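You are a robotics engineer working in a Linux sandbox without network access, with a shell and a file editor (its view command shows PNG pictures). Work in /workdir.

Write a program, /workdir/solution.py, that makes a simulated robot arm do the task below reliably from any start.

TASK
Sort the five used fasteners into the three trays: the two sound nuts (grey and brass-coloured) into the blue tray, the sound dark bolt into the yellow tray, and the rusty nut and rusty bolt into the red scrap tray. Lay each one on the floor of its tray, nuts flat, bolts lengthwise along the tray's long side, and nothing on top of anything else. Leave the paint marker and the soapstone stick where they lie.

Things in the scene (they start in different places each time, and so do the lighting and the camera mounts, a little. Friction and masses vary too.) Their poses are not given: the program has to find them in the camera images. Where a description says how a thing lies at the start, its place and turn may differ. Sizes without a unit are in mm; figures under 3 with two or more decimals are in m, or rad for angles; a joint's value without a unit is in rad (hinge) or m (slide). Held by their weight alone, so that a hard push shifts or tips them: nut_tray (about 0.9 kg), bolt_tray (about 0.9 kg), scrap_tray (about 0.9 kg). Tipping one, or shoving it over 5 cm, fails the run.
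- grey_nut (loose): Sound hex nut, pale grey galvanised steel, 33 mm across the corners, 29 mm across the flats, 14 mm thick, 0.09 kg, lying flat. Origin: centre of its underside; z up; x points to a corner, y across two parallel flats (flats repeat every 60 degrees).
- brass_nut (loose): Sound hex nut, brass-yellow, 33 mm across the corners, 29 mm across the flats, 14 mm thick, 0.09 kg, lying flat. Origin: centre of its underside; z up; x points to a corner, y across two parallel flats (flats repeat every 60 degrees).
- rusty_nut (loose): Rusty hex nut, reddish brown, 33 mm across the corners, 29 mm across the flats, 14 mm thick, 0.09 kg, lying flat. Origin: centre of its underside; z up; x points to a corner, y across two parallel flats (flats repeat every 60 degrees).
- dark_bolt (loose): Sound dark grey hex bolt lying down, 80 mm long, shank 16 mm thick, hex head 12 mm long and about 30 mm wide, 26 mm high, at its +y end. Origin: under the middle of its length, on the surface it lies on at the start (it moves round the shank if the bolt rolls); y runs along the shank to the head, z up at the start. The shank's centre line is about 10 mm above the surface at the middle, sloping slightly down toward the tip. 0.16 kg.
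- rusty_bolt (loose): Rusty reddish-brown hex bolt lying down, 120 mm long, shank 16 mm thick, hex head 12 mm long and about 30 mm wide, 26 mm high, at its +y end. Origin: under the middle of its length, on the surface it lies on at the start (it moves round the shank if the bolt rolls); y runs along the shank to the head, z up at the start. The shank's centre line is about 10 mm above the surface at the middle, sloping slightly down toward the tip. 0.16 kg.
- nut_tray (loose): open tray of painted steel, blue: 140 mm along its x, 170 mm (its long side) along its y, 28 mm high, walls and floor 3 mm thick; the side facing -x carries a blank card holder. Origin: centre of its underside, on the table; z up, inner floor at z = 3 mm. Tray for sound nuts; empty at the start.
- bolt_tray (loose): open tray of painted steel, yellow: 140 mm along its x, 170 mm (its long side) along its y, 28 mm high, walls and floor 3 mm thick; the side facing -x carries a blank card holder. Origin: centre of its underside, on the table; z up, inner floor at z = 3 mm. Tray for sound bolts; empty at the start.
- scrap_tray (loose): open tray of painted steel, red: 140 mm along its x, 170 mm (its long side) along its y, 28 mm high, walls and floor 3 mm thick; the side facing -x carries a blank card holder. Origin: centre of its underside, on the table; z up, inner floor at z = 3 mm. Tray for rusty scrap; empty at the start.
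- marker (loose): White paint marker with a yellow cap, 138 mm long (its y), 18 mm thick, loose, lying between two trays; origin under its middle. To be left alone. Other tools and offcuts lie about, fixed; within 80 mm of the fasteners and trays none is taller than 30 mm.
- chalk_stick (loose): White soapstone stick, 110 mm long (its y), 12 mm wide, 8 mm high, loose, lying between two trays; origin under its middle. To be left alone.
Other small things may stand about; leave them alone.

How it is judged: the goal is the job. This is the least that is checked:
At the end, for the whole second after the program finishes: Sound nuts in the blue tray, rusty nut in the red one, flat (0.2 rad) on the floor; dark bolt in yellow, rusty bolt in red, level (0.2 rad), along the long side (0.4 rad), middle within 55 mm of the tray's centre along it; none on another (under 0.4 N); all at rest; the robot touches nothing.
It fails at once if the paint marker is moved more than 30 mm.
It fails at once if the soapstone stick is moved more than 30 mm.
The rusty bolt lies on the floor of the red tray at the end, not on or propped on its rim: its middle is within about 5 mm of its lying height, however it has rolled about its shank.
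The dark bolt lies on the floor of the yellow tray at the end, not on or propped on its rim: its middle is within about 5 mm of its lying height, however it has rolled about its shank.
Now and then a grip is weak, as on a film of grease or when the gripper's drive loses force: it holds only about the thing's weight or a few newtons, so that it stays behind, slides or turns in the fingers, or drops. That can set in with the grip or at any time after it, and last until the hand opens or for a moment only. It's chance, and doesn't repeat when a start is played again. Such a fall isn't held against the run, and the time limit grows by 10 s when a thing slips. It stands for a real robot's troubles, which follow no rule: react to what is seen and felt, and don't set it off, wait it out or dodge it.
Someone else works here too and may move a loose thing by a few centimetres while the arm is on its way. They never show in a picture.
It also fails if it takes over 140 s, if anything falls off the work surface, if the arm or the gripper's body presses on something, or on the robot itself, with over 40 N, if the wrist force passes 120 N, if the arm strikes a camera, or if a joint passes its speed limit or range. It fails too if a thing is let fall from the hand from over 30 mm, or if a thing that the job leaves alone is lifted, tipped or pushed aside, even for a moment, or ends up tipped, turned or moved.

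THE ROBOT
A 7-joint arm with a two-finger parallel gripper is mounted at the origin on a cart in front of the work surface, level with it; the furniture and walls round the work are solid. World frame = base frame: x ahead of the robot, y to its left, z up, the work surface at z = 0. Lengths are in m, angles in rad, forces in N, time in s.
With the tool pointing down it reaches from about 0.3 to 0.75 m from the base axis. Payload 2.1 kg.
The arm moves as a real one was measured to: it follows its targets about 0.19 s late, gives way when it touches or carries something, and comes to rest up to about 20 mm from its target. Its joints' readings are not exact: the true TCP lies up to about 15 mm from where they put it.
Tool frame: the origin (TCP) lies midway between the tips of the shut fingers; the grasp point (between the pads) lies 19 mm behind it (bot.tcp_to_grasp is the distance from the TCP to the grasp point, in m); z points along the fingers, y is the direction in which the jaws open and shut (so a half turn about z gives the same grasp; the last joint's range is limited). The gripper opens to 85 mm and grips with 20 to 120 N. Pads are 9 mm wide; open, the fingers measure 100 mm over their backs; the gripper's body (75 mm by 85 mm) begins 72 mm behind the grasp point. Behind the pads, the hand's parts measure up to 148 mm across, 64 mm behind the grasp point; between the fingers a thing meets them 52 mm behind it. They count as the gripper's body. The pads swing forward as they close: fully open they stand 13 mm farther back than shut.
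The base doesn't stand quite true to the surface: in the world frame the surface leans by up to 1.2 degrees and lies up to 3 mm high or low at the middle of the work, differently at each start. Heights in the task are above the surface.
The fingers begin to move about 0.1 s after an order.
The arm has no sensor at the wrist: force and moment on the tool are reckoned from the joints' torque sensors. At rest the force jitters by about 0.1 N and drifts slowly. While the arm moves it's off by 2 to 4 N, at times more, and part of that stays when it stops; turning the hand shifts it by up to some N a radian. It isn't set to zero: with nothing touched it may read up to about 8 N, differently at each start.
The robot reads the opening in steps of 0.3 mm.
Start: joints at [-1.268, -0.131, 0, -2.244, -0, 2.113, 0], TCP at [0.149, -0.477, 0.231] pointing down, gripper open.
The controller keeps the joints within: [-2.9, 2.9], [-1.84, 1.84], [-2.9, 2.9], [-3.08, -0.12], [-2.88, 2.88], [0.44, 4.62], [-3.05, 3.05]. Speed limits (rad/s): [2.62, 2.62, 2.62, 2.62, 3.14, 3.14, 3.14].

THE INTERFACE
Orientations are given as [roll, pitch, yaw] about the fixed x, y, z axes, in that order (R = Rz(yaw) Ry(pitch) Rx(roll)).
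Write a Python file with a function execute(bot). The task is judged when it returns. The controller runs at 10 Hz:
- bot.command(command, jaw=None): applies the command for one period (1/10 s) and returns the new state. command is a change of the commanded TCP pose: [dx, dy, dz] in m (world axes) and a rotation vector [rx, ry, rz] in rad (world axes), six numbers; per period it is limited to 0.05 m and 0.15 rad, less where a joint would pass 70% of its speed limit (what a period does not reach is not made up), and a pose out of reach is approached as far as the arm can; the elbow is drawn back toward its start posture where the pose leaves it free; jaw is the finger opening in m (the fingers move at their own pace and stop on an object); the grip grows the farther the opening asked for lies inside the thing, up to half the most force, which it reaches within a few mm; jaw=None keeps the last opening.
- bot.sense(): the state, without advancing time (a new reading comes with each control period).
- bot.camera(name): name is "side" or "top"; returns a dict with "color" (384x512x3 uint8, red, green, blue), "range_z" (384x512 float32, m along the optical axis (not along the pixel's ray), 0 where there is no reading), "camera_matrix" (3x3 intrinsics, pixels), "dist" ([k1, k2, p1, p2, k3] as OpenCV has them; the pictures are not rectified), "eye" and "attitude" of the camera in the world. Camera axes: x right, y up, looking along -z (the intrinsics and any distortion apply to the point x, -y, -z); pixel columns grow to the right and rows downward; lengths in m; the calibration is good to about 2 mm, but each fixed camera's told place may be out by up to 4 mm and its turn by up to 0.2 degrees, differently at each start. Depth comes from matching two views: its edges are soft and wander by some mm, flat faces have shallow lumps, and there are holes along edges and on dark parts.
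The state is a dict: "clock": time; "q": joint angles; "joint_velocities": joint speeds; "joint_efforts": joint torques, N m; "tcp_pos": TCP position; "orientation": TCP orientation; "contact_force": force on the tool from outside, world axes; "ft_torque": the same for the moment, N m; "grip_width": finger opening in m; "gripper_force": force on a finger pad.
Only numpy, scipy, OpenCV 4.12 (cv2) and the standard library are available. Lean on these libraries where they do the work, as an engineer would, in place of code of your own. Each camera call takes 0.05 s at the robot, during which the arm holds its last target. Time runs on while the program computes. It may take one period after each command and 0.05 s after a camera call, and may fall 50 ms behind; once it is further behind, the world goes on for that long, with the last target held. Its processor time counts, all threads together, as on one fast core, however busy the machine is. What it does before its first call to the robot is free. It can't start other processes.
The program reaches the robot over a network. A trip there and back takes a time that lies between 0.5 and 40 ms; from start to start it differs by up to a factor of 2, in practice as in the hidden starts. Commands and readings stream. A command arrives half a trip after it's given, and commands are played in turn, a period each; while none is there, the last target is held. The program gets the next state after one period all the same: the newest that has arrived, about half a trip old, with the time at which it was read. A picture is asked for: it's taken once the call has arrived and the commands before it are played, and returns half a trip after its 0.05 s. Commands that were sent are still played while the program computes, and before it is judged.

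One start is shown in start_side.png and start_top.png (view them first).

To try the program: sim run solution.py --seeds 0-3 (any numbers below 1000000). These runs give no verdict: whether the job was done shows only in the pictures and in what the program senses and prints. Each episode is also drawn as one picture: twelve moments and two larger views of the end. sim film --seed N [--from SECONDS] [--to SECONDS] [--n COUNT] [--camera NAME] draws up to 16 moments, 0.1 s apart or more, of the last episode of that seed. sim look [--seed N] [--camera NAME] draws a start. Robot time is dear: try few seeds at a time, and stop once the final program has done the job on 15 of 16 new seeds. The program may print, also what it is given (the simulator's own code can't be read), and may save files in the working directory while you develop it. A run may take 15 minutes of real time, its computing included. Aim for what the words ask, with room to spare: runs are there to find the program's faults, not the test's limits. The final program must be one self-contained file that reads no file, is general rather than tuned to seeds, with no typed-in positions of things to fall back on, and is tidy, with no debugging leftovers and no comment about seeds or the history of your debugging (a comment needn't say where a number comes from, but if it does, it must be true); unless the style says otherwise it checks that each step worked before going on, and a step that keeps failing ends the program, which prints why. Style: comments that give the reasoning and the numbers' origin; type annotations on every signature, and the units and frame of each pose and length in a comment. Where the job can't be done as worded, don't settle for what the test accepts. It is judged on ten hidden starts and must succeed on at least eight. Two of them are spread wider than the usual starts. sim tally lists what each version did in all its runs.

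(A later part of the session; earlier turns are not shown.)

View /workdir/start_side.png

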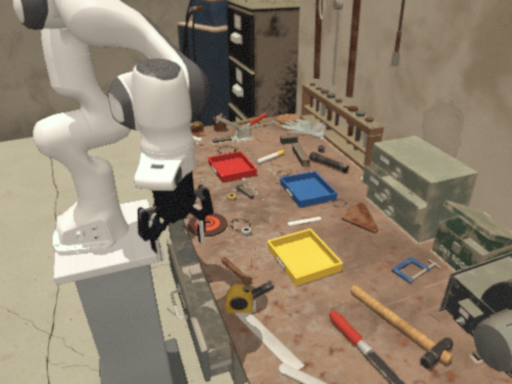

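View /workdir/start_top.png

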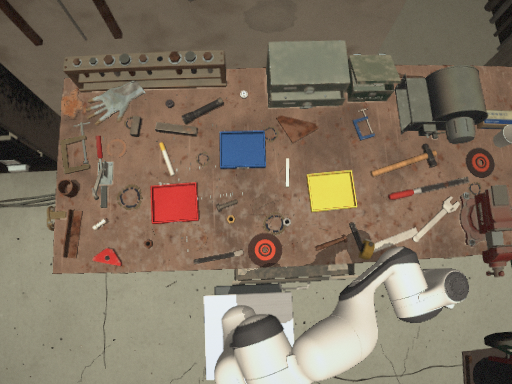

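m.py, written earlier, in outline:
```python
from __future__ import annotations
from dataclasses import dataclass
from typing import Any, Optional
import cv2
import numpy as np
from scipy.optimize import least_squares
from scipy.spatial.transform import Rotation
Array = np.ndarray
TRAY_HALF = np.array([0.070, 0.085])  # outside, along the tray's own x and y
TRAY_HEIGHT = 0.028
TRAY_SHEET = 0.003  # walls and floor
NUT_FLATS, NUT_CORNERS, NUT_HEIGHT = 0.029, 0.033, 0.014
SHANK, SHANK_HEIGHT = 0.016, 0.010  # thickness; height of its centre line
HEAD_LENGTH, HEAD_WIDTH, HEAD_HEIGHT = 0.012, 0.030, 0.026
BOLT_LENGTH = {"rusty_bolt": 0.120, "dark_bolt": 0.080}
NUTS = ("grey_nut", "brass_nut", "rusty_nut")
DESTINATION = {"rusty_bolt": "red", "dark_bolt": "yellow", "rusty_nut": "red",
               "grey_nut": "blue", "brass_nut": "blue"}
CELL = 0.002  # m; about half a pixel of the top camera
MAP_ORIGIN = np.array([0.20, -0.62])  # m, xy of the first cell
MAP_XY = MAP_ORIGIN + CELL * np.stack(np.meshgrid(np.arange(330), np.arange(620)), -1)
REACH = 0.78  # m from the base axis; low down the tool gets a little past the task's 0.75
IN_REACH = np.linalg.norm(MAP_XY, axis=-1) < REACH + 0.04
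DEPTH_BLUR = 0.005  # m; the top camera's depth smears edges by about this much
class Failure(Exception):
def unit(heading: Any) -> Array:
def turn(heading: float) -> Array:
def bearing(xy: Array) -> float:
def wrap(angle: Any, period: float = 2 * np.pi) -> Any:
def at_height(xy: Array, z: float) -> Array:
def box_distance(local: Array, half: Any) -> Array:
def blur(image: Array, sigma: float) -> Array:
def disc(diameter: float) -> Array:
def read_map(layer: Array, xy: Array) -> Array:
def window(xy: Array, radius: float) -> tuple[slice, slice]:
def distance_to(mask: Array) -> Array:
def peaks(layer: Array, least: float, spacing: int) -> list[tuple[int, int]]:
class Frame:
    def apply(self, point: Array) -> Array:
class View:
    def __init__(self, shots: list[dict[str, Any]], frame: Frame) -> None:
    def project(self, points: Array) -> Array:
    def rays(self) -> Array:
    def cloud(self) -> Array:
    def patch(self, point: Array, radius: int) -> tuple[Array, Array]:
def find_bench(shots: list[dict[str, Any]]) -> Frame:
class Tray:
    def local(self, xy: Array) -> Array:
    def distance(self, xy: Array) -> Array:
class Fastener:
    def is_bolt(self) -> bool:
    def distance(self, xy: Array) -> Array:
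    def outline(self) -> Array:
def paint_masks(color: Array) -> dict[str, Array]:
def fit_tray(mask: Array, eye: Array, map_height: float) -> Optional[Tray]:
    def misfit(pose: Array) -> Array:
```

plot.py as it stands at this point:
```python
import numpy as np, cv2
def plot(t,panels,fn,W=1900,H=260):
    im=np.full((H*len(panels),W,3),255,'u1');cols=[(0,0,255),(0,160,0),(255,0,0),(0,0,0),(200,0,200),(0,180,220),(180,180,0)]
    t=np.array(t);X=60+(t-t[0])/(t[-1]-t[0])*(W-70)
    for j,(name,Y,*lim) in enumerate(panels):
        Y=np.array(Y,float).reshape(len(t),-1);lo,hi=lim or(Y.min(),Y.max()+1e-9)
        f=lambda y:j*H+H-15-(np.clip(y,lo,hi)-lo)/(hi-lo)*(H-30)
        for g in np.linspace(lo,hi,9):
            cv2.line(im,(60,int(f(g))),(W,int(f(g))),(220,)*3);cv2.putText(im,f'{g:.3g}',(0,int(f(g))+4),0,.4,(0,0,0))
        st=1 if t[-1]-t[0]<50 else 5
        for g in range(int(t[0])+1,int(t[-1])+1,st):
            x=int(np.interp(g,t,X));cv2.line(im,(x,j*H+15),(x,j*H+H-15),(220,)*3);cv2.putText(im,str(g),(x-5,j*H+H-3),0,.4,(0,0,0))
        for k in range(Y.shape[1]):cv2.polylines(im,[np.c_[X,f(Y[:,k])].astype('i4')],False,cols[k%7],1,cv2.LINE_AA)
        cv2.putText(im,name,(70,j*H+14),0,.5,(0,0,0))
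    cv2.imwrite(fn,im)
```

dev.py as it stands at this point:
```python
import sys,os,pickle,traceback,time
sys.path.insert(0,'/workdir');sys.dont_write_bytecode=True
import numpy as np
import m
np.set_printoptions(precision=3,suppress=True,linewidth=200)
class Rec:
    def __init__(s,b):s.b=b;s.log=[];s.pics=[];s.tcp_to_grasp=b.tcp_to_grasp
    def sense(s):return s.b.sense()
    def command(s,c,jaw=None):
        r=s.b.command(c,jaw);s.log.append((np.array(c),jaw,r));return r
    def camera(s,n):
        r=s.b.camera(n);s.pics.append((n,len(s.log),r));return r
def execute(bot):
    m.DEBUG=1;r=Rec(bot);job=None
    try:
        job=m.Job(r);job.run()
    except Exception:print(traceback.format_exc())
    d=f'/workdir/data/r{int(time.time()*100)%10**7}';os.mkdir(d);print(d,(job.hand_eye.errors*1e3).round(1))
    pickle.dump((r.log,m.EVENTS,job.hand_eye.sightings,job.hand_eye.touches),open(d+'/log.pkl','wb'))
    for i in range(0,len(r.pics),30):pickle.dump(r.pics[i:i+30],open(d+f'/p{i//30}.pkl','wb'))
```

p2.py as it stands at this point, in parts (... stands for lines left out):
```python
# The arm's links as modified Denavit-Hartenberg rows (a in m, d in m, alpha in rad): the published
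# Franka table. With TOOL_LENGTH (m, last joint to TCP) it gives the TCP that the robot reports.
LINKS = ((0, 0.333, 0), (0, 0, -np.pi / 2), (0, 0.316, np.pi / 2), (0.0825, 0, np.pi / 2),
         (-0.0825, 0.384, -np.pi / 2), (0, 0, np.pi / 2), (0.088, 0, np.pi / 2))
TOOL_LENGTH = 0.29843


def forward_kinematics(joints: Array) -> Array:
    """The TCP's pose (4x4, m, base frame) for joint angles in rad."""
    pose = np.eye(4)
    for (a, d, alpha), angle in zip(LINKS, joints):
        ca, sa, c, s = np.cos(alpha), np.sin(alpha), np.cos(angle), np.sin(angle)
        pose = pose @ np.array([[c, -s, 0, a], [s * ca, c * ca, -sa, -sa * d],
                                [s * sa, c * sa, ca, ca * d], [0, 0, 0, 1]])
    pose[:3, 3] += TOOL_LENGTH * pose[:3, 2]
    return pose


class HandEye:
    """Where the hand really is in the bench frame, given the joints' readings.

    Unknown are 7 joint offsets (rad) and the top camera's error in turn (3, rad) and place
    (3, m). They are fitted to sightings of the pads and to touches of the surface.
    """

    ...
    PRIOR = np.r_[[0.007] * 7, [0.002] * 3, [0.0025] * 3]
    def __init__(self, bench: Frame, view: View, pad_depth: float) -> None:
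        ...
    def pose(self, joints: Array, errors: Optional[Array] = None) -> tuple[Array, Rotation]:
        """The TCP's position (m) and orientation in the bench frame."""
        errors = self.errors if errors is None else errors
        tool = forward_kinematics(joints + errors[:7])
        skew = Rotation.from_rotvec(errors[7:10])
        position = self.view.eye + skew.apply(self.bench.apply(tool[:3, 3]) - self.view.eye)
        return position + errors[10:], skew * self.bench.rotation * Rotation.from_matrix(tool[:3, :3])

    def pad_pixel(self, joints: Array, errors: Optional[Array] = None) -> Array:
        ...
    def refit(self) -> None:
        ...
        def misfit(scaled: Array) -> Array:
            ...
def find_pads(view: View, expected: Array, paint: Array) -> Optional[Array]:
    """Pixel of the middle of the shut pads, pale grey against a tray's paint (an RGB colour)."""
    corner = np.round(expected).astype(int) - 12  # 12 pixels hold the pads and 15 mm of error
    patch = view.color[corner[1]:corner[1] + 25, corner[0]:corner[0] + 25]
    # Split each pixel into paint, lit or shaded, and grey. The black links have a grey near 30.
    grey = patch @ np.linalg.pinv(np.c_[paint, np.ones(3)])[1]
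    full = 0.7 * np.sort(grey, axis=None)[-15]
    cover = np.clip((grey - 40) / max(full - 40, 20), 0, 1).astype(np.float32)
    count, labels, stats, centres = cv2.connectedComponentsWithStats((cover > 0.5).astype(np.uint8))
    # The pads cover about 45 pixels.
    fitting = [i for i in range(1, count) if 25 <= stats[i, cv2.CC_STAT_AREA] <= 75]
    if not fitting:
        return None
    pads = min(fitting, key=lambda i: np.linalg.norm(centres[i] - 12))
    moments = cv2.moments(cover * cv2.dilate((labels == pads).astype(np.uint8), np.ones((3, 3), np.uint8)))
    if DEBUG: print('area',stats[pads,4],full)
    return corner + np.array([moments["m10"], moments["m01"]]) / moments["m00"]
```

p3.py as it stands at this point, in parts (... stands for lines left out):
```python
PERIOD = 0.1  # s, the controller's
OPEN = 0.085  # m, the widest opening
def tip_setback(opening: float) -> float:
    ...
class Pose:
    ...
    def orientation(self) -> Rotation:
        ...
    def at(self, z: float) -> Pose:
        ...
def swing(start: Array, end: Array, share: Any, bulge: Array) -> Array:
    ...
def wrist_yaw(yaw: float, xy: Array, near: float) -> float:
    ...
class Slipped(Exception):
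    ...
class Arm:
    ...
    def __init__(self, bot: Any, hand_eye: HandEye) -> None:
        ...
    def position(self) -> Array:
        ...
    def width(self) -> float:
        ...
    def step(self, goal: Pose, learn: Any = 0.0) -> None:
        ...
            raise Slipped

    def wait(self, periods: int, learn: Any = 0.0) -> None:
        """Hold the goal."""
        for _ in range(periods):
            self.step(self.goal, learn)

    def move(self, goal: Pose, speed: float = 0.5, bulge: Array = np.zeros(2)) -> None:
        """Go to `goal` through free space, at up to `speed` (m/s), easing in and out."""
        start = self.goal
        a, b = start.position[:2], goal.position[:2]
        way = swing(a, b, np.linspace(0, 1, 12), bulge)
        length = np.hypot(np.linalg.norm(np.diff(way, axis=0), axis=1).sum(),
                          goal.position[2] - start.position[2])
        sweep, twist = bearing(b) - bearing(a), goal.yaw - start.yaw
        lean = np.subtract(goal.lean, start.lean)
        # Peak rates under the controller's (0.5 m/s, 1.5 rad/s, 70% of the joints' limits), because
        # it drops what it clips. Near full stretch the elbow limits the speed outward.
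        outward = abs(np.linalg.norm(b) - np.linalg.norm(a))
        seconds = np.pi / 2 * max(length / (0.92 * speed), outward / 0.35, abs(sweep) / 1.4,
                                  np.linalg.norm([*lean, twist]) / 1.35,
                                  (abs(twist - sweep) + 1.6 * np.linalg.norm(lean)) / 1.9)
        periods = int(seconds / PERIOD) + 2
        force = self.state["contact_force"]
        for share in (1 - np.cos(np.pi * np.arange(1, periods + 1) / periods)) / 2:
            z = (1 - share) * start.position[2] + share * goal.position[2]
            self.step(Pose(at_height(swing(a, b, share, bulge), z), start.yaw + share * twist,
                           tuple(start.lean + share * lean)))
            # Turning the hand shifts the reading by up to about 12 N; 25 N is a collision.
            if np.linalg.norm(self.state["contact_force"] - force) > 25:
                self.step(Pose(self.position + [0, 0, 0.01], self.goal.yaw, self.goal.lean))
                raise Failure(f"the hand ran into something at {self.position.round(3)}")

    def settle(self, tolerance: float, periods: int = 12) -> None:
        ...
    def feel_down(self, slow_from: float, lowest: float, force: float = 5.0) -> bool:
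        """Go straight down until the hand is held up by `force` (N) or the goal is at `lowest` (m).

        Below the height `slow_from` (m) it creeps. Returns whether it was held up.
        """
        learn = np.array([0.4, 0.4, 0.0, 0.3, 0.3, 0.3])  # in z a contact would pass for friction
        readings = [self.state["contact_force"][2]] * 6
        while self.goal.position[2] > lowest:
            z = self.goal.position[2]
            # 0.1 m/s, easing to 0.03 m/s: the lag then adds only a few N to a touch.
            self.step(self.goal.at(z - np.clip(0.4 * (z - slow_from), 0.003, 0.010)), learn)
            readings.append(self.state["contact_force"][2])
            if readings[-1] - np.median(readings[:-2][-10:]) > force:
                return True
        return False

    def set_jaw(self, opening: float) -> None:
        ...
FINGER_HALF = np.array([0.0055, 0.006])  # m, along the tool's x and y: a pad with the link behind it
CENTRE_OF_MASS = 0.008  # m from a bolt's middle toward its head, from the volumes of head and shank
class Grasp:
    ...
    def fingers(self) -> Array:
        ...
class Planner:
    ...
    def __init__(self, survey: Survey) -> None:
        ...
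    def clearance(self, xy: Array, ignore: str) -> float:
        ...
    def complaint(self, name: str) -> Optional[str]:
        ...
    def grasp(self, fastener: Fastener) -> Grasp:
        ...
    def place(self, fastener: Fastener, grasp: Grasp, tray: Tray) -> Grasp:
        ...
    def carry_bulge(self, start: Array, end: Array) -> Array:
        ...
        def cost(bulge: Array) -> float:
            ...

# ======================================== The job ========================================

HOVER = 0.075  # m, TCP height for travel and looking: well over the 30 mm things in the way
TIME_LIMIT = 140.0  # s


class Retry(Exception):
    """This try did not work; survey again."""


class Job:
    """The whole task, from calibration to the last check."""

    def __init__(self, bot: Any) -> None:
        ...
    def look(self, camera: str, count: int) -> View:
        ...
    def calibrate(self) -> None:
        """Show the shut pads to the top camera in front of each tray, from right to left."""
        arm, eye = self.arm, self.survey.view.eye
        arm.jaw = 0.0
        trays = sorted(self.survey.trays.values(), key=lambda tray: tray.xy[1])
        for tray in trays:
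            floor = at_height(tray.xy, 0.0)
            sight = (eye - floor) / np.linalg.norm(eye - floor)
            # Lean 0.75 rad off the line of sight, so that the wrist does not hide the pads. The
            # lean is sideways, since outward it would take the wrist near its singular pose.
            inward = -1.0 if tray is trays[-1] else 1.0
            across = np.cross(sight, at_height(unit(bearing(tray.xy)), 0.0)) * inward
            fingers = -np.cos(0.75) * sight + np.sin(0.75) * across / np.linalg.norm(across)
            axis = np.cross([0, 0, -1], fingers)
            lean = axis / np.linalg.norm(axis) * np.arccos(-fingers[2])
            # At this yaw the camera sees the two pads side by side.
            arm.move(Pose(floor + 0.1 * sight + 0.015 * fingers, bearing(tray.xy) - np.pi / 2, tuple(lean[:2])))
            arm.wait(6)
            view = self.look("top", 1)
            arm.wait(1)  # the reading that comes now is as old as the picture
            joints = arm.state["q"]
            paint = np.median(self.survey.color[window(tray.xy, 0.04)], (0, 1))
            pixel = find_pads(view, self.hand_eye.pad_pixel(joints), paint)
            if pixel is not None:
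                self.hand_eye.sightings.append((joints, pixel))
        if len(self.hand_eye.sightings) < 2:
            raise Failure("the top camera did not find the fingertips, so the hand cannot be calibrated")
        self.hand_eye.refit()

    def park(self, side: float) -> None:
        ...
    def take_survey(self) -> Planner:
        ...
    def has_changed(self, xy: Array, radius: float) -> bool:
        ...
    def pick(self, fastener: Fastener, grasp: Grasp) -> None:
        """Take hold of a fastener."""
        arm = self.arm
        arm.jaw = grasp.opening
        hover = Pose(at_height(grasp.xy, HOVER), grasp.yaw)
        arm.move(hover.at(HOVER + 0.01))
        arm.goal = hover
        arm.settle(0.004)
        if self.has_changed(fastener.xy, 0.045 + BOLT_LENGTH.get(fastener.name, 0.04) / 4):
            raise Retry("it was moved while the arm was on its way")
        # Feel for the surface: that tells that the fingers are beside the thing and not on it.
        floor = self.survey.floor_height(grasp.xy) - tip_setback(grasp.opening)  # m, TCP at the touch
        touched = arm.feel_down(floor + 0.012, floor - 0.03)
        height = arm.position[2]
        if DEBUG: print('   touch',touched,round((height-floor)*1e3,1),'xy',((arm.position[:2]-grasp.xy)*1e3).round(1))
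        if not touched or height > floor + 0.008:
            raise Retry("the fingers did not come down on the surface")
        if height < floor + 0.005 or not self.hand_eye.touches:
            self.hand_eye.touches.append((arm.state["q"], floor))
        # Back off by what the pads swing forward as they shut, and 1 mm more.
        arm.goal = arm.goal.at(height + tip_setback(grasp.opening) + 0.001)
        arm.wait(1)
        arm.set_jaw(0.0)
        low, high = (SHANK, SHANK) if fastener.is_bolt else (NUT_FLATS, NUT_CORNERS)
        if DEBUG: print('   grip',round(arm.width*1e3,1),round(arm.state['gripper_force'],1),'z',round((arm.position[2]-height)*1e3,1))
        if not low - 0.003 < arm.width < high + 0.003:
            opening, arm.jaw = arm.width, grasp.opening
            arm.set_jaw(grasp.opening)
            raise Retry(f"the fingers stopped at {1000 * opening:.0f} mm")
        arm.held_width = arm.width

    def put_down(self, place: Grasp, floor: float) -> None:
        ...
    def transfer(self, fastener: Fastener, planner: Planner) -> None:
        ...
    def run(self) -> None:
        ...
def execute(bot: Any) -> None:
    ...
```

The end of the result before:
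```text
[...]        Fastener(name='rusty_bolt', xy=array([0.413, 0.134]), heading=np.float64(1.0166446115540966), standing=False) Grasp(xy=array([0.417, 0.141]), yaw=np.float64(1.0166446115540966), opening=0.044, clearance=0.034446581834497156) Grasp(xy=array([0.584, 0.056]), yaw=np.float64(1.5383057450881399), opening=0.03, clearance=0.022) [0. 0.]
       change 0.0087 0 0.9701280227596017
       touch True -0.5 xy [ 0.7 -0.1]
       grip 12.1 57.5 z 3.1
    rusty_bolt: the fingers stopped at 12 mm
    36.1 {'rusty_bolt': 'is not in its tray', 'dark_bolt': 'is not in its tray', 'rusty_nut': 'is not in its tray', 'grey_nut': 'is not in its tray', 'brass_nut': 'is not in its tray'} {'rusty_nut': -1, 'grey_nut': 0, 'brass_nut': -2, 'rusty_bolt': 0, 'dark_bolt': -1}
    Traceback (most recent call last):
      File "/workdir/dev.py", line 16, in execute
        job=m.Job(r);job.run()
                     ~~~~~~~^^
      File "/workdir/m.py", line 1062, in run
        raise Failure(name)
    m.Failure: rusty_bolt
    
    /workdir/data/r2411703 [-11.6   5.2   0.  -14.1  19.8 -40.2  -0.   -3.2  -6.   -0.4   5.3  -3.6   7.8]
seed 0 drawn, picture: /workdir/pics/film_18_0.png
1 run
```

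```bash
cd /workdir; cat > rd.py <<'E'
import pickle,glob,numpy as np,cv2,sys
import m
from m import *
from plot import plot
np.set_printoptions(precision=3,suppress=True,linewidth=200)
def load(d):
    log,ev,si,to=pickle.load(open(d+'/log.pkl','rb'));pics=[]
    for i in range(len(glob.glob(d+'/p*.pkl'))):pics+=pickle.load(open(d+f'/p{i}.pkl','rb'))
    return log,ev,si,to,pics
def groups(pics,name):
    G={}
    for n,k,p in pics:
        if n==name:G.setdefault(k,[]).append(p)
    return G
def plog(log,t0=0,t1=999):
    L=[l for l in log if t0<l[2]['clock']<t1];g=lambda k:np.array([l[2][k] for l in L])
    plot(g('clock'),[('xy',g('tcp_pos')[:,:2]),('z mm',g('tcp_pos')[:,2]*1e3,-15,105),('F',g('contact_force')),('T',g('ft_torque')),('width,force',np.c_[g('grip_width')*1e3,g('gripper_force')],0,80),('q',g('q'))],'pics/p.png',H=230)
E
python3 - <<'E'
from rd import *
log,ev,si,to,pics=load('data/r2411703');G=groups(pics,'top');F=find_bench(G[0]);H=HandEye(F,View(G[0],F),.0187)
o=[]
for k,(q,px) in zip(list(G)[1:],si):
    v=View(G[k],F);e=H.pad_pixel(q);print(px-e,q,[(H.pad_pixel(log[k+j][2]['q'])-e).round(2) for j in(-3,-2,-1,0,1)])
    c=np.round(e).astype(int)-20;a=cv2.resize(v.color[c[1]:c[1]+40,c[0]:c[0]+40,::-1].astype('u1'),None,fx=12,fy=12,interpolation=0)
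    for p,col in((e,(0,255,0)),(px,(255,0,255))):cv2.circle(a,tuple(((p-c+.5)*12).astype(int).tolist()),3,col,-1)
    o.append(a)
cv2.imwrite('pics/t.png',np.hstack(o));plog(log,0,20)
E
```

View /workdir/pics/t.png

View /workdir/pics/p.png

```text
[-0.312 -1.425] [-0.95   0.486  0.319 -1.977  0.819  2.305  0.715] [array([-0.12,  0.14]), array([-0.03,  0.04]), array([-0.01,  0.01]), array([0., 0.]), array([0.  , 0.01])]
[-0.743 -1.585] [-0.657  0.434  0.48  -2.116  0.811  2.285  0.678] [array([-0.76, -0.51]), array([-0.46, -0.37]), array([-0.16, -0.2 ]), array([0., 0.]), array([-0.09, -0.01])]
[ 9.95  -1.867] [ 0.89   0.232 -0.237 -2.293 -0.797  2.606  2.374] [array([-0.23,  0.24]), array([-0.14,  0.21]), array([-0.11,  0.13]), array([0., 0.]), array([ 0.05, -0.04])]
```

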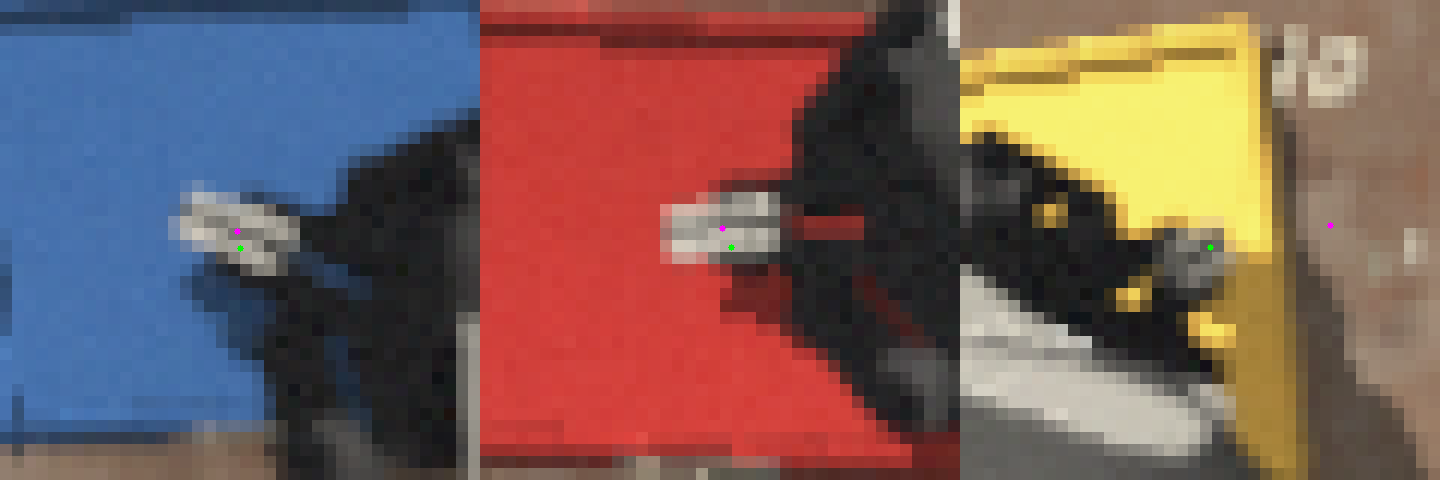

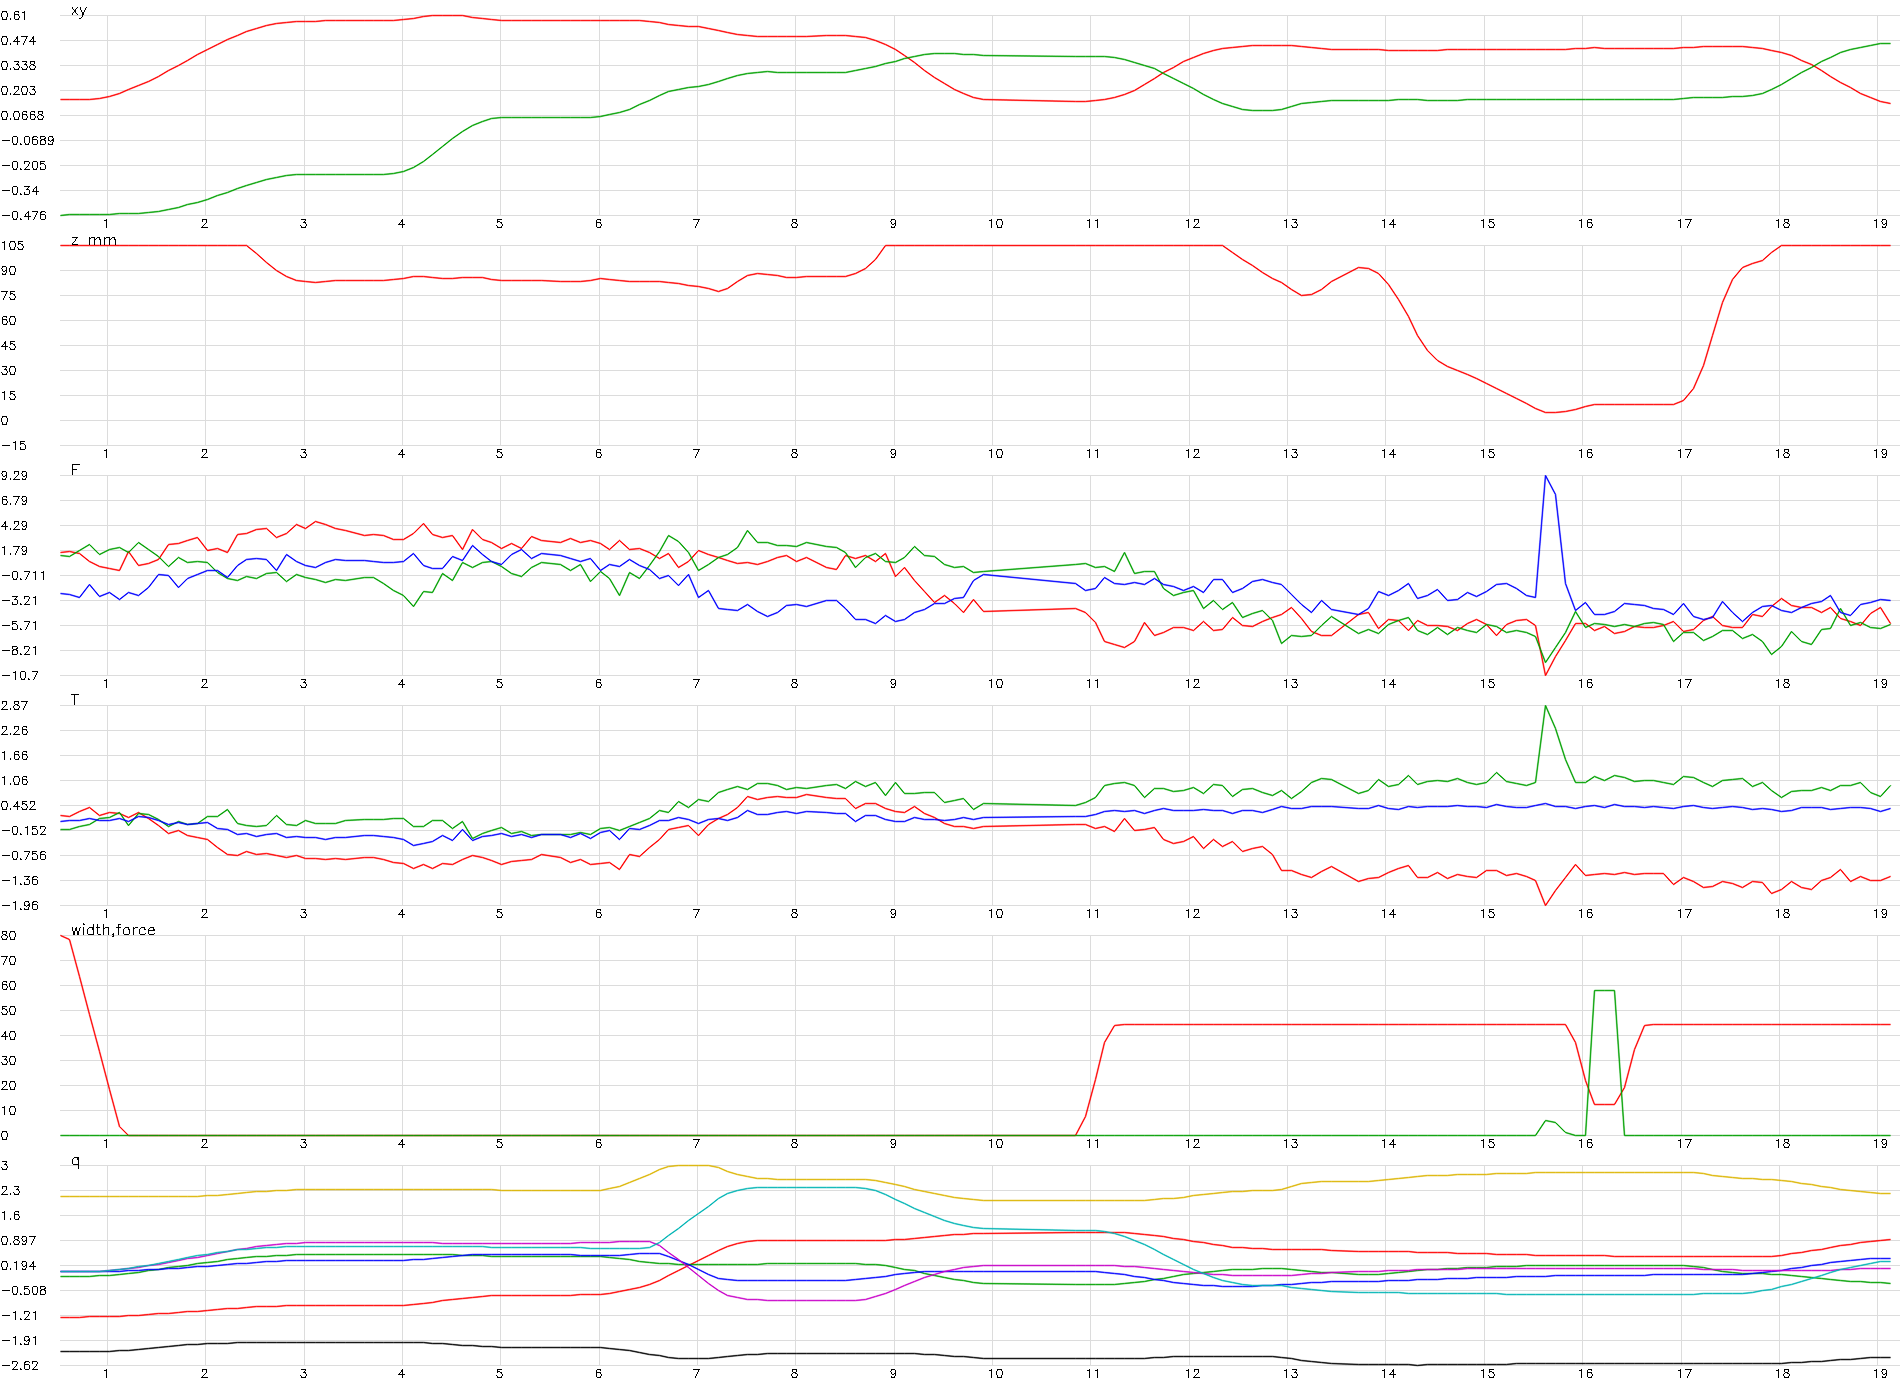

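```bash
cd /workdir; python3 - <<'E'
s=open('m.py').read()
def rep(a,b):
    global s
    assert s.count(a)==1,(s.count(a),a);s=s.replace(a,b)
a=s.index("def forward_kinematics");b=s.index("class HandEye")
s=s[:a]+'''JOINT_SPEEDS = np.array([2.62] * 4 + [3.14] * 3)  # rad/s, the limits


def link_poses(joints: Array) -> Array:
    """Poses (8x4x4, m, base frame) of the seven joints and the TCP, for joint angles in rad."""
    poses = [np.eye(4)]
    for (a, d, alpha), angle in zip(LINKS + ((0, TOOL_LENGTH, 0),), [*joints, 0.0]):
        ca, sa, c, s = np.cos(alpha), np.sin(alpha), np.cos(angle), np.sin(angle)
        poses.append(poses[-1] @ [[c, -s, 0, a], [s * ca, c * ca, -sa, -sa * d],
                                  [s * sa, c * sa, ca, ca * d], [0, 0, 0, 1]])
    return np.array(poses[1:])


def jacobian(joints: Array) -> Array:
    """6x7 map from joint steps (rad) to the TCP's step (m, rad; base frame)."""
    poses = link_poses(joints)
    axes = poses[:7, :3, 2]
    return np.c_[np.cross(axes, poses[7, :3, 3] - poses[:7, :3, 3]), axes].T


'''+s[b:]
rep("tool = forward_kinematics(joints + errors[:7])","tool = link_poses(joints + errors[:7])[-1]")
rep('''    fitting = [i for i in range(1, count) if 25 <= stats[i, cv2.CC_STAT_AREA] <= 75]''','''    fitting = [i for i in range(1, count)
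               if 30 <= stats[i, cv2.CC_STAT_AREA] <= 75 and np.linalg.norm(centres[i] - 12) < 7.5]''')
a=s.index("        # Peak rates under the controller's");b=s.index("            # Turning the hand shifts the reading")
s=s[:a]+'''        # The controller drops what it clips, so the peak rates stay under its 0.5 m/s and 1.5 rad/s.
        seconds = np.pi / 2 * max(length / (0.92 * speed), np.linalg.norm([*lean, twist]) / 1.35)
        stride = 1 / (int(seconds / PERIOD) + 2)

        def on_the_way(progress: float) -> Pose:
            share = (1 - np.cos(np.pi * min(progress, 1))) / 2
            z = (1 - share) * start.position[2] + share * goal.position[2]
            return Pose(at_height(swing(a, b, share, bulge), z), start.yaw + share * twist,
                        tuple(start.lean + share * lean))

        force = self.state["contact_force"]
        progress = 0.0
        while progress < 1 - 1e-6:
            progress += stride / np.clip(self.joint_demand(on_the_way(progress + stride)), 1, 4)
            self.step(on_the_way(progress))
'''+s[b:]
rep("        sweep, twist = bearing(b) - bearing(a), goal.yaw - start.yaw\n","        twist = goal.yaw - start.yaw\n")
rep('''    def move(self, goal''','''    def joint_demand(self, goal: Pose) -> float:
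        """The fastest joint's speed for a step to `goal`; 1 is 55% of its limit (70% is clipped)."""
        change = np.r_[goal.position - self.goal.position,
                       (goal.orientation() * self.goal.orientation().inv()).as_rotvec()]
        joints = self.state["q"] + 0.25 * self.state["joint_velocities"]  # the target's, past the lag
        steps = np.linalg.pinv(jacobian(joints)) @ change
        return float(np.max(np.abs(steps) / (0.55 * JOINT_SPEEDS * PERIOD)))

    def move(self, goal''')
a=s.index("            floor = at_height(tray.xy, 0.0)");b=s.index("            view = self.look(\"top\", 1)")
s=s[:a]+'''            arm.move(showing_pose(tray, eye, -1.0 if tray is trays[-1] else 1.0))
            arm.settle(0.01)
            arm.wait(3)
'''+s[b:]
rep('''class Retry(''','''def showing_pose(tray: Tray, eye: Array, side: float) -> Pose:
    """A pose in which a camera at `eye` (m) sees the pads in front of a tray's floor.

    The fingers point down and to the left (side +1) or to the right (side -1).
    """
    floor = at_height(tray.xy, 0.0)
    sight = (eye - floor) / np.linalg.norm(eye - floor)
    # The hand leans sideways only; outward it would take the wrist near its singular pose.
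    axis = side * unit(bearing(tray.xy))
    leans = [Rotation.from_rotvec([*(angle * axis), 0.0]) for angle in np.arange(0.2, 1.0, 0.02)]
    # 0.75 rad off the line of sight, the wrist does not hide the pads.
    lean = min(leans, key=lambda option: abs(option.apply([0, 0, 1]) @ sight - np.cos(0.75)))
    # With the tool's x toward the camera, or away from it, the pads show side by side.
    yaw = wrap(bearing(lean.inv().apply(sight)) - bearing(tray.xy) + np.pi / 2, np.pi) + bearing(tray.xy) - np.pi / 2
    return Pose(floor + 0.1 * sight + lean.apply([0, 0, -0.015]), yaw, tuple(lean.as_rotvec()[:2]))


class Retry(''')
rep("if not low - 0.003 < arm.width < high + 0.003:","if not low - 0.007 < arm.width < high + 0.001:")
rep("            if readings[-1] - np.median(readings[:-2][-10:]) > force:","            pads_touch = self.held_width is None and self.state[\"gripper_force\"] > 1.0\n            if pads_touch or readings[-1] - np.median(readings[:-2][-10:]) > force:")
open('m.py','w').write(s)
E
rm p1.py p2.py p3.py; cat >> rd.py <<'E'
def sight(d):
    log,ev,si,to,pics=load(d);G=groups(pics,'top');F=find_bench(G[0]);H=HandEye(F,View(G[0],F),.0187);o=[]
    for k in list(G)[1:4]:
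        v=View(G[k],F);q=log[k][2]['q'];e=H.pad_pixel(q);px=[p for qq,p in si if np.allclose(q,qq,atol=.01)]
        print([p-e for p in px],q,[(H.pad_pixel(log[k+j][2]['q'])-e).round(2) for j in(-2,-1,1)])
        c=np.round(e).astype(int)-20;a=cv2.resize(v.color[c[1]:c[1]+40,c[0]:c[0]+40,::-1].astype('u1'),None,fx=8,fy=8,interpolation=0)
        for p,col in[(e,(0,255,0))]+[(p,(255,0,255)) for p in px]:cv2.circle(a,tuple(((p-c+.5)*8).astype(int).tolist()),2,col,-1)
        o.append(a)
    return np.hstack(o)
E
sim run dev.py --seeds 0
```

```text
seed 0: ran (83.5 s, 1.82 s of it while the program computed)
  peaks (forces smoothed over 0.04 s; joint_speed as a share of its limit): {'wrist_N': 15.15, 'joint_speed': 0.68}
  printed:
    area 48 118.28778177584549
    area 49 114.28543883893327
    area 42 78.99702836843285
    10.1 {'rusty_bolt': 'is not in its tray', 'dark_bolt': 'is not in its tray', 'rusty_nut': 'is not in its tray', 'grey_nut': 'is not in its tray', 'brass_nut': 'is not in its tray'} {'grey_nut': -1, 'rusty_nut': 0, 'brass_nut': -2, 'rusty_bolt': 1, 'dark_bolt': -2}
       Fastener(name='rusty_bolt', xy=array([0.419, 0.132]), heading=np.float64(0.8761330451659806), standing=False) Grasp(xy=array([0.424, 0.138]), yaw=np.float64(0.8761330451659806), opening=0.044, clearance=0.02677234716980617) Grasp(xy=array([0.584, 0.056]), yaw=np.float64(1.537315846109238), opening=0.03, clearance=0.022) [0. 0.]
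       change 0.0072 0 0.8335724533715926
       touch True 0.1 xy [-0.3 -0.3]
       grip 12.1 59.0 z 2.7
       change 0.0075 0 0.8062438057482656
       laid True 1.3 xy [0.4 0.4]
    23.1 {'rusty_bolt': None, 'dark_bolt': 'is not in its tray', 'rusty_nut': 'is not in its tray', 'grey_nut': 'is not in its tray', 'brass_nut': 'is not in its tray'} {'grey_nut': 1, 'brass_nut': -3, 'rusty_nut': 0, 'rusty_bolt': 1, 'dark_bolt': -1}
       Fastener(name='dark_bolt', xy=array([0.46 , 0.062]), heading=np.float64(0.8493134536290081), standing=False) Grasp(xy=array([0.465, 0.068]), yaw=np.float64(0.849313453629008), opening=0.044, clearance=0.03250043899967092) Grasp(xy=array([0.491, 0.392]), yaw=np.float64(1.7107157196817897), opening=0.03, clearance=0.03999999999999998) [-0.08  0.  ]
       change 0.0087 0 0.988976377952756
       touch True 0.2 xy [-0.5 -0.3]
       grip 11.9 60.9 z 2.7
       change 0.0071 0 0.7615384615384615
       laid True 1.2 xy [ 1.5 -0.8]
    36.6 {'rusty_bolt': None, 'dark_bolt': None, 'rusty_nut': 'is not in its tray', 'grey_nut': 'is not in its tray', 'brass_nut': 'is not in its tray'} {'grey_nut': 1, 'rusty_nut': -1, 'brass_nut': -2, 'rusty_bolt': 1, 'dark_bolt': 3}
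       Fastener(name='rusty_nut', xy=array([ 0.493, -0.177]), heading=np.float64(0.23568856968047647), standing=False) Grasp(xy=array([ 0.493, -0.177]), yaw=np.float64(-0.8115089815161214), opening=0.053000000000000005, clearance=0.039659437206069105) Grasp(xy=array([0.623, 0.047]), yaw=np.float64(-0.03294374984700636), opening=0.043000000000000003, clearance=0.014976995735920068) [-0.08  0.  ]
       change 0.0055 0 0.9453376205787781
       touch True 0.6 xy [ 1.1 -0.1]
       grip 25.3 60.6 z 4.0
       change 0.0104 2 0.8357391737182678
       laid True 0.9 xy [ 2.2 -1.1]
    52.2 {'rusty_bolt': None, 'dark_bolt': None, 'rusty_nut': None, 'grey_nut': 'is not in its tray', 'brass_nut': 'is not in its tray'} {'grey_nut': 1, 'brass_nut': -3, 'rusty_nut': 0, 'rusty_bolt': 1, 'dark_bolt': 2}
       Fastener(name='grey_nut', xy=array([0.309, 0.291]), heading=np.float64(0.6445553827028037), standing=False) Grasp(xy=array([0.309, 0.291]), yaw=np.float64(0.6445553827028035), opening=0.053000000000000005, clearance=0.08260774612426758) Grasp(xy=array([ 0.603, -0.246]), yaw=np.float64(1.6117477549362724), opening=0.043000000000000003, clearance=0.03165357381955353) [-0.12 -0.16]
       change 0.0058 0 0.9766666666666667
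       touch True -0.6 xy [ 0.  -0.1]
       grip 25.3 60.5 z 4.1
       change 0.0061 0 0.8937706891363226
       laid True 0.9 xy [-0.4 -0.2]
    67.5 {'rusty_bolt': None, 'dark_bolt': None, 'rusty_nut': None, 'grey_nut': None, 'brass_nut': 'is not in its tray'} {'brass_nut': -2, 'grey_nut': -1, 'rusty_nut': 0, 'rusty_bolt': 1, 'dark_bolt': 2}
       Fastener(name='brass_nut', xy=array([ 0.395, -0.216]), heading=np.float64(0.1617809625777075), standing=False) Grasp(xy=array([ 0.395, -0.216]), yaw=np.float64(0.16178096257770747), opening=0.053000000000000005, clearance=0.11206001043319702) Grasp(xy=array([ 0.606, -0.318]), yaw=np.float64(1.6112420620082089), opening=0.043000000000000003, clearance=0.03152994052532458) [0. 0.]
       change 0.004 0 1.0
       touch True 0.1 xy [-0.1 -0. ]
       grip 25.3 61.4 z 4.5
       change 0.0066 0 0.8278245192307693
       laid True 1.4 xy [ 1.1 -2.4]
    81.3 {'rusty_bolt': None, 'dark_bolt': None, 'rusty_nut': None, 'grey_nut': None, 'brass_nut': None} {'grey_nut': -1, 'brass_nut': -1, 'rusty_nut': -1, 'rusty_bolt': 0, 'dark_bolt': 2}
    /workdir/data/r2436529 [ 0.8  4.8  8.4  3.4 12.9  4.7 -0.  -0.4 -0.3  0.2  0.6 -1.3 -0.1]
seed 0 drawn, picture: /workdir/pics/film_19_0.png
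1 run
```

View /workdir/pics/film_19_0.png

```bash
cd /workdir; cat >> rd.py <<'E'
def errs(d):
    log,ev,si,to,pics=load(d);G=groups(pics,'top');F=find_bench(G[0]);H=HandEye(F,View(G[0],F),.0187);cur={}
    for e in ev:
        if e[0]=='survey':
            if 'release' in cur and cur['plan'][1].name in e[1]:
                f0=cur['plan'][1];f=e[1][f0.name]
                p0,R0=H.pose(cur['grip'][1]['q']);p1,R1=H.pose(cur['release'][1]['q'])
                a=R0.inv().apply(np.r_[f0.xy,p0[2]]-p0)[:2]*1e3;b=R1.inv().apply(np.r_[f.xy,p1[2]]-p1)[:2]*1e3
                print(f0.name,'in tool at pick',a.round(1),'at place',b.round(1),'yaws',round(cur['plan'][2].yaw,2),round(cur['plan'][3].yaw,2),'turn',round(wrap(f.heading-f0.heading-cur['plan'][3].yaw+cur['plan'][2].yaw,2*np.pi if f.is_bolt else np.pi/3),2))
            cur={};H.errors=e[3]
        else:cur[e[0]]=e
E
python3 - <<'E'
from rd import *
d='data/r2436529';errs(d);cv2.imwrite('pics/t.png',sight(d));plog(load(d)[0],22,53)
E
```

View /workdir/pics/p.png

View /workdir/pics/t.png

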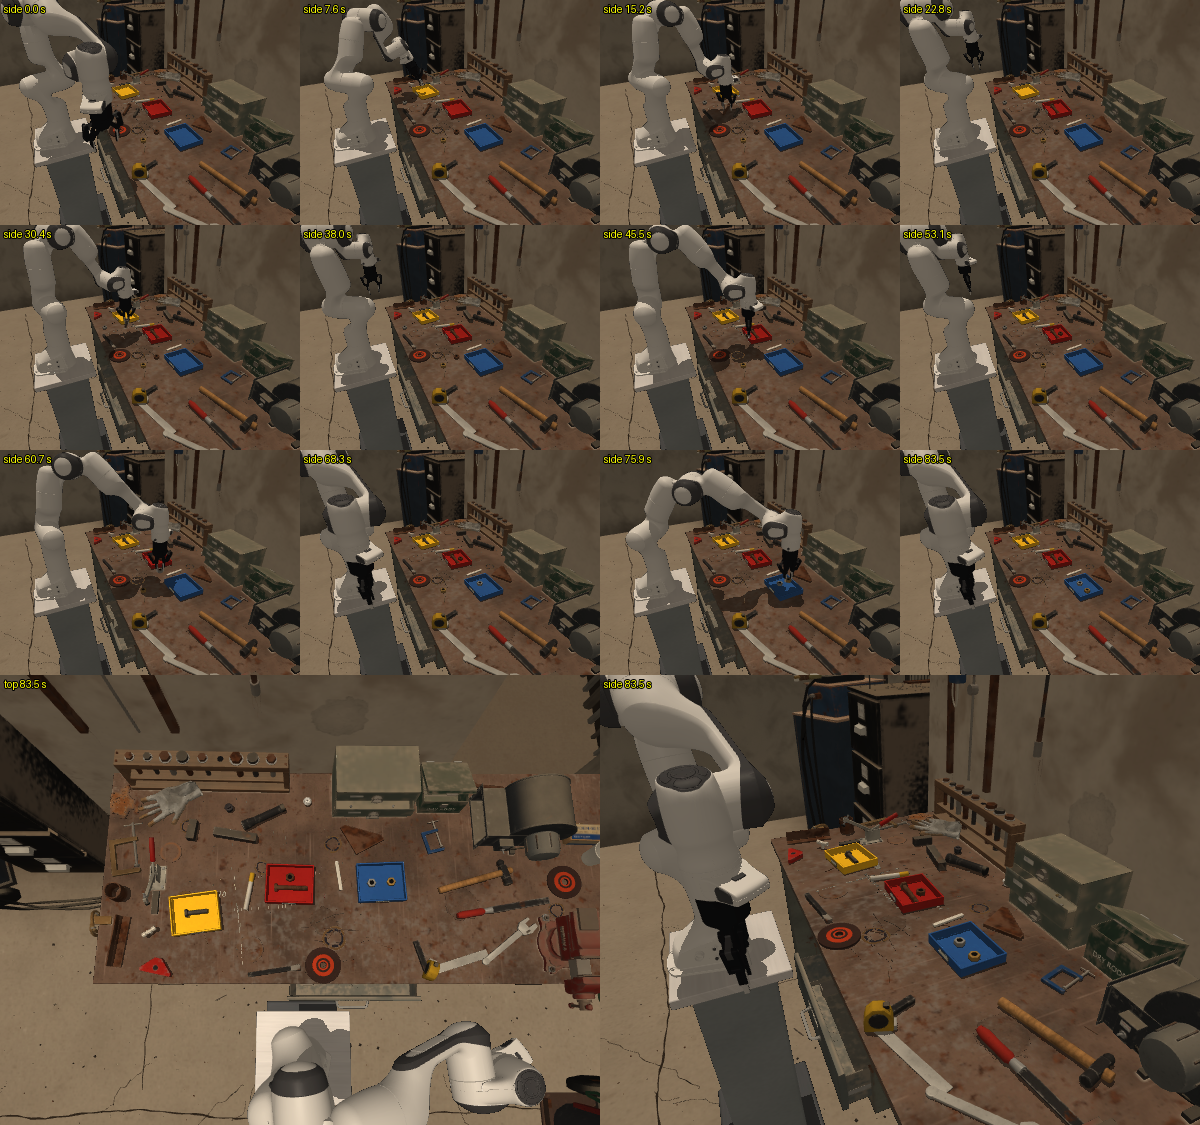

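```text
rusty_bolt in tool at pick [-11.5  -3.3] at place [-13.    0.9] yaws 0.88 1.54 turn 0.04
dark_bolt in tool at pick [-11.   -3.3] at place [-11.5   0.2] yaws 0.85 1.71 turn -0.03
rusty_nut in tool at pick [-1.5 -0.3] at place [-1.6 -1.3] yaws -0.81 -0.03 turn 0.05
grey_nut in tool at pick [-3.8 -0.7] at place [-1.9 -0.9] yaws 0.64 1.61 turn 0.01
brass_nut in tool at pick [-3.7 -3. ] at place [ 1.4 -0.8] yaws 0.16 1.61 turn 0.0
[array([-0.928, -1.769])] [-0.894  0.584  0.292 -1.758  0.532  2.11   0.584] [array([-0.05,  0.38]), array([0.03, 0.08]), array([-0.01,  0.  ])]
[array([-1.262, -1.885])] [-0.616  0.502  0.453 -1.959  0.592  2.119  0.554] [array([-0.29, -0.78]), array([-0.17, -0.43]), array([-0.05,  0.02])]
[array([-1.045,  1.721])] [ 0.855  0.424  0.007 -1.95  -0.727  2.119  2.684] [array([0.83, 0.52]), array([0.54, 0.2 ]), array([ 0.01, -0.03])]
```

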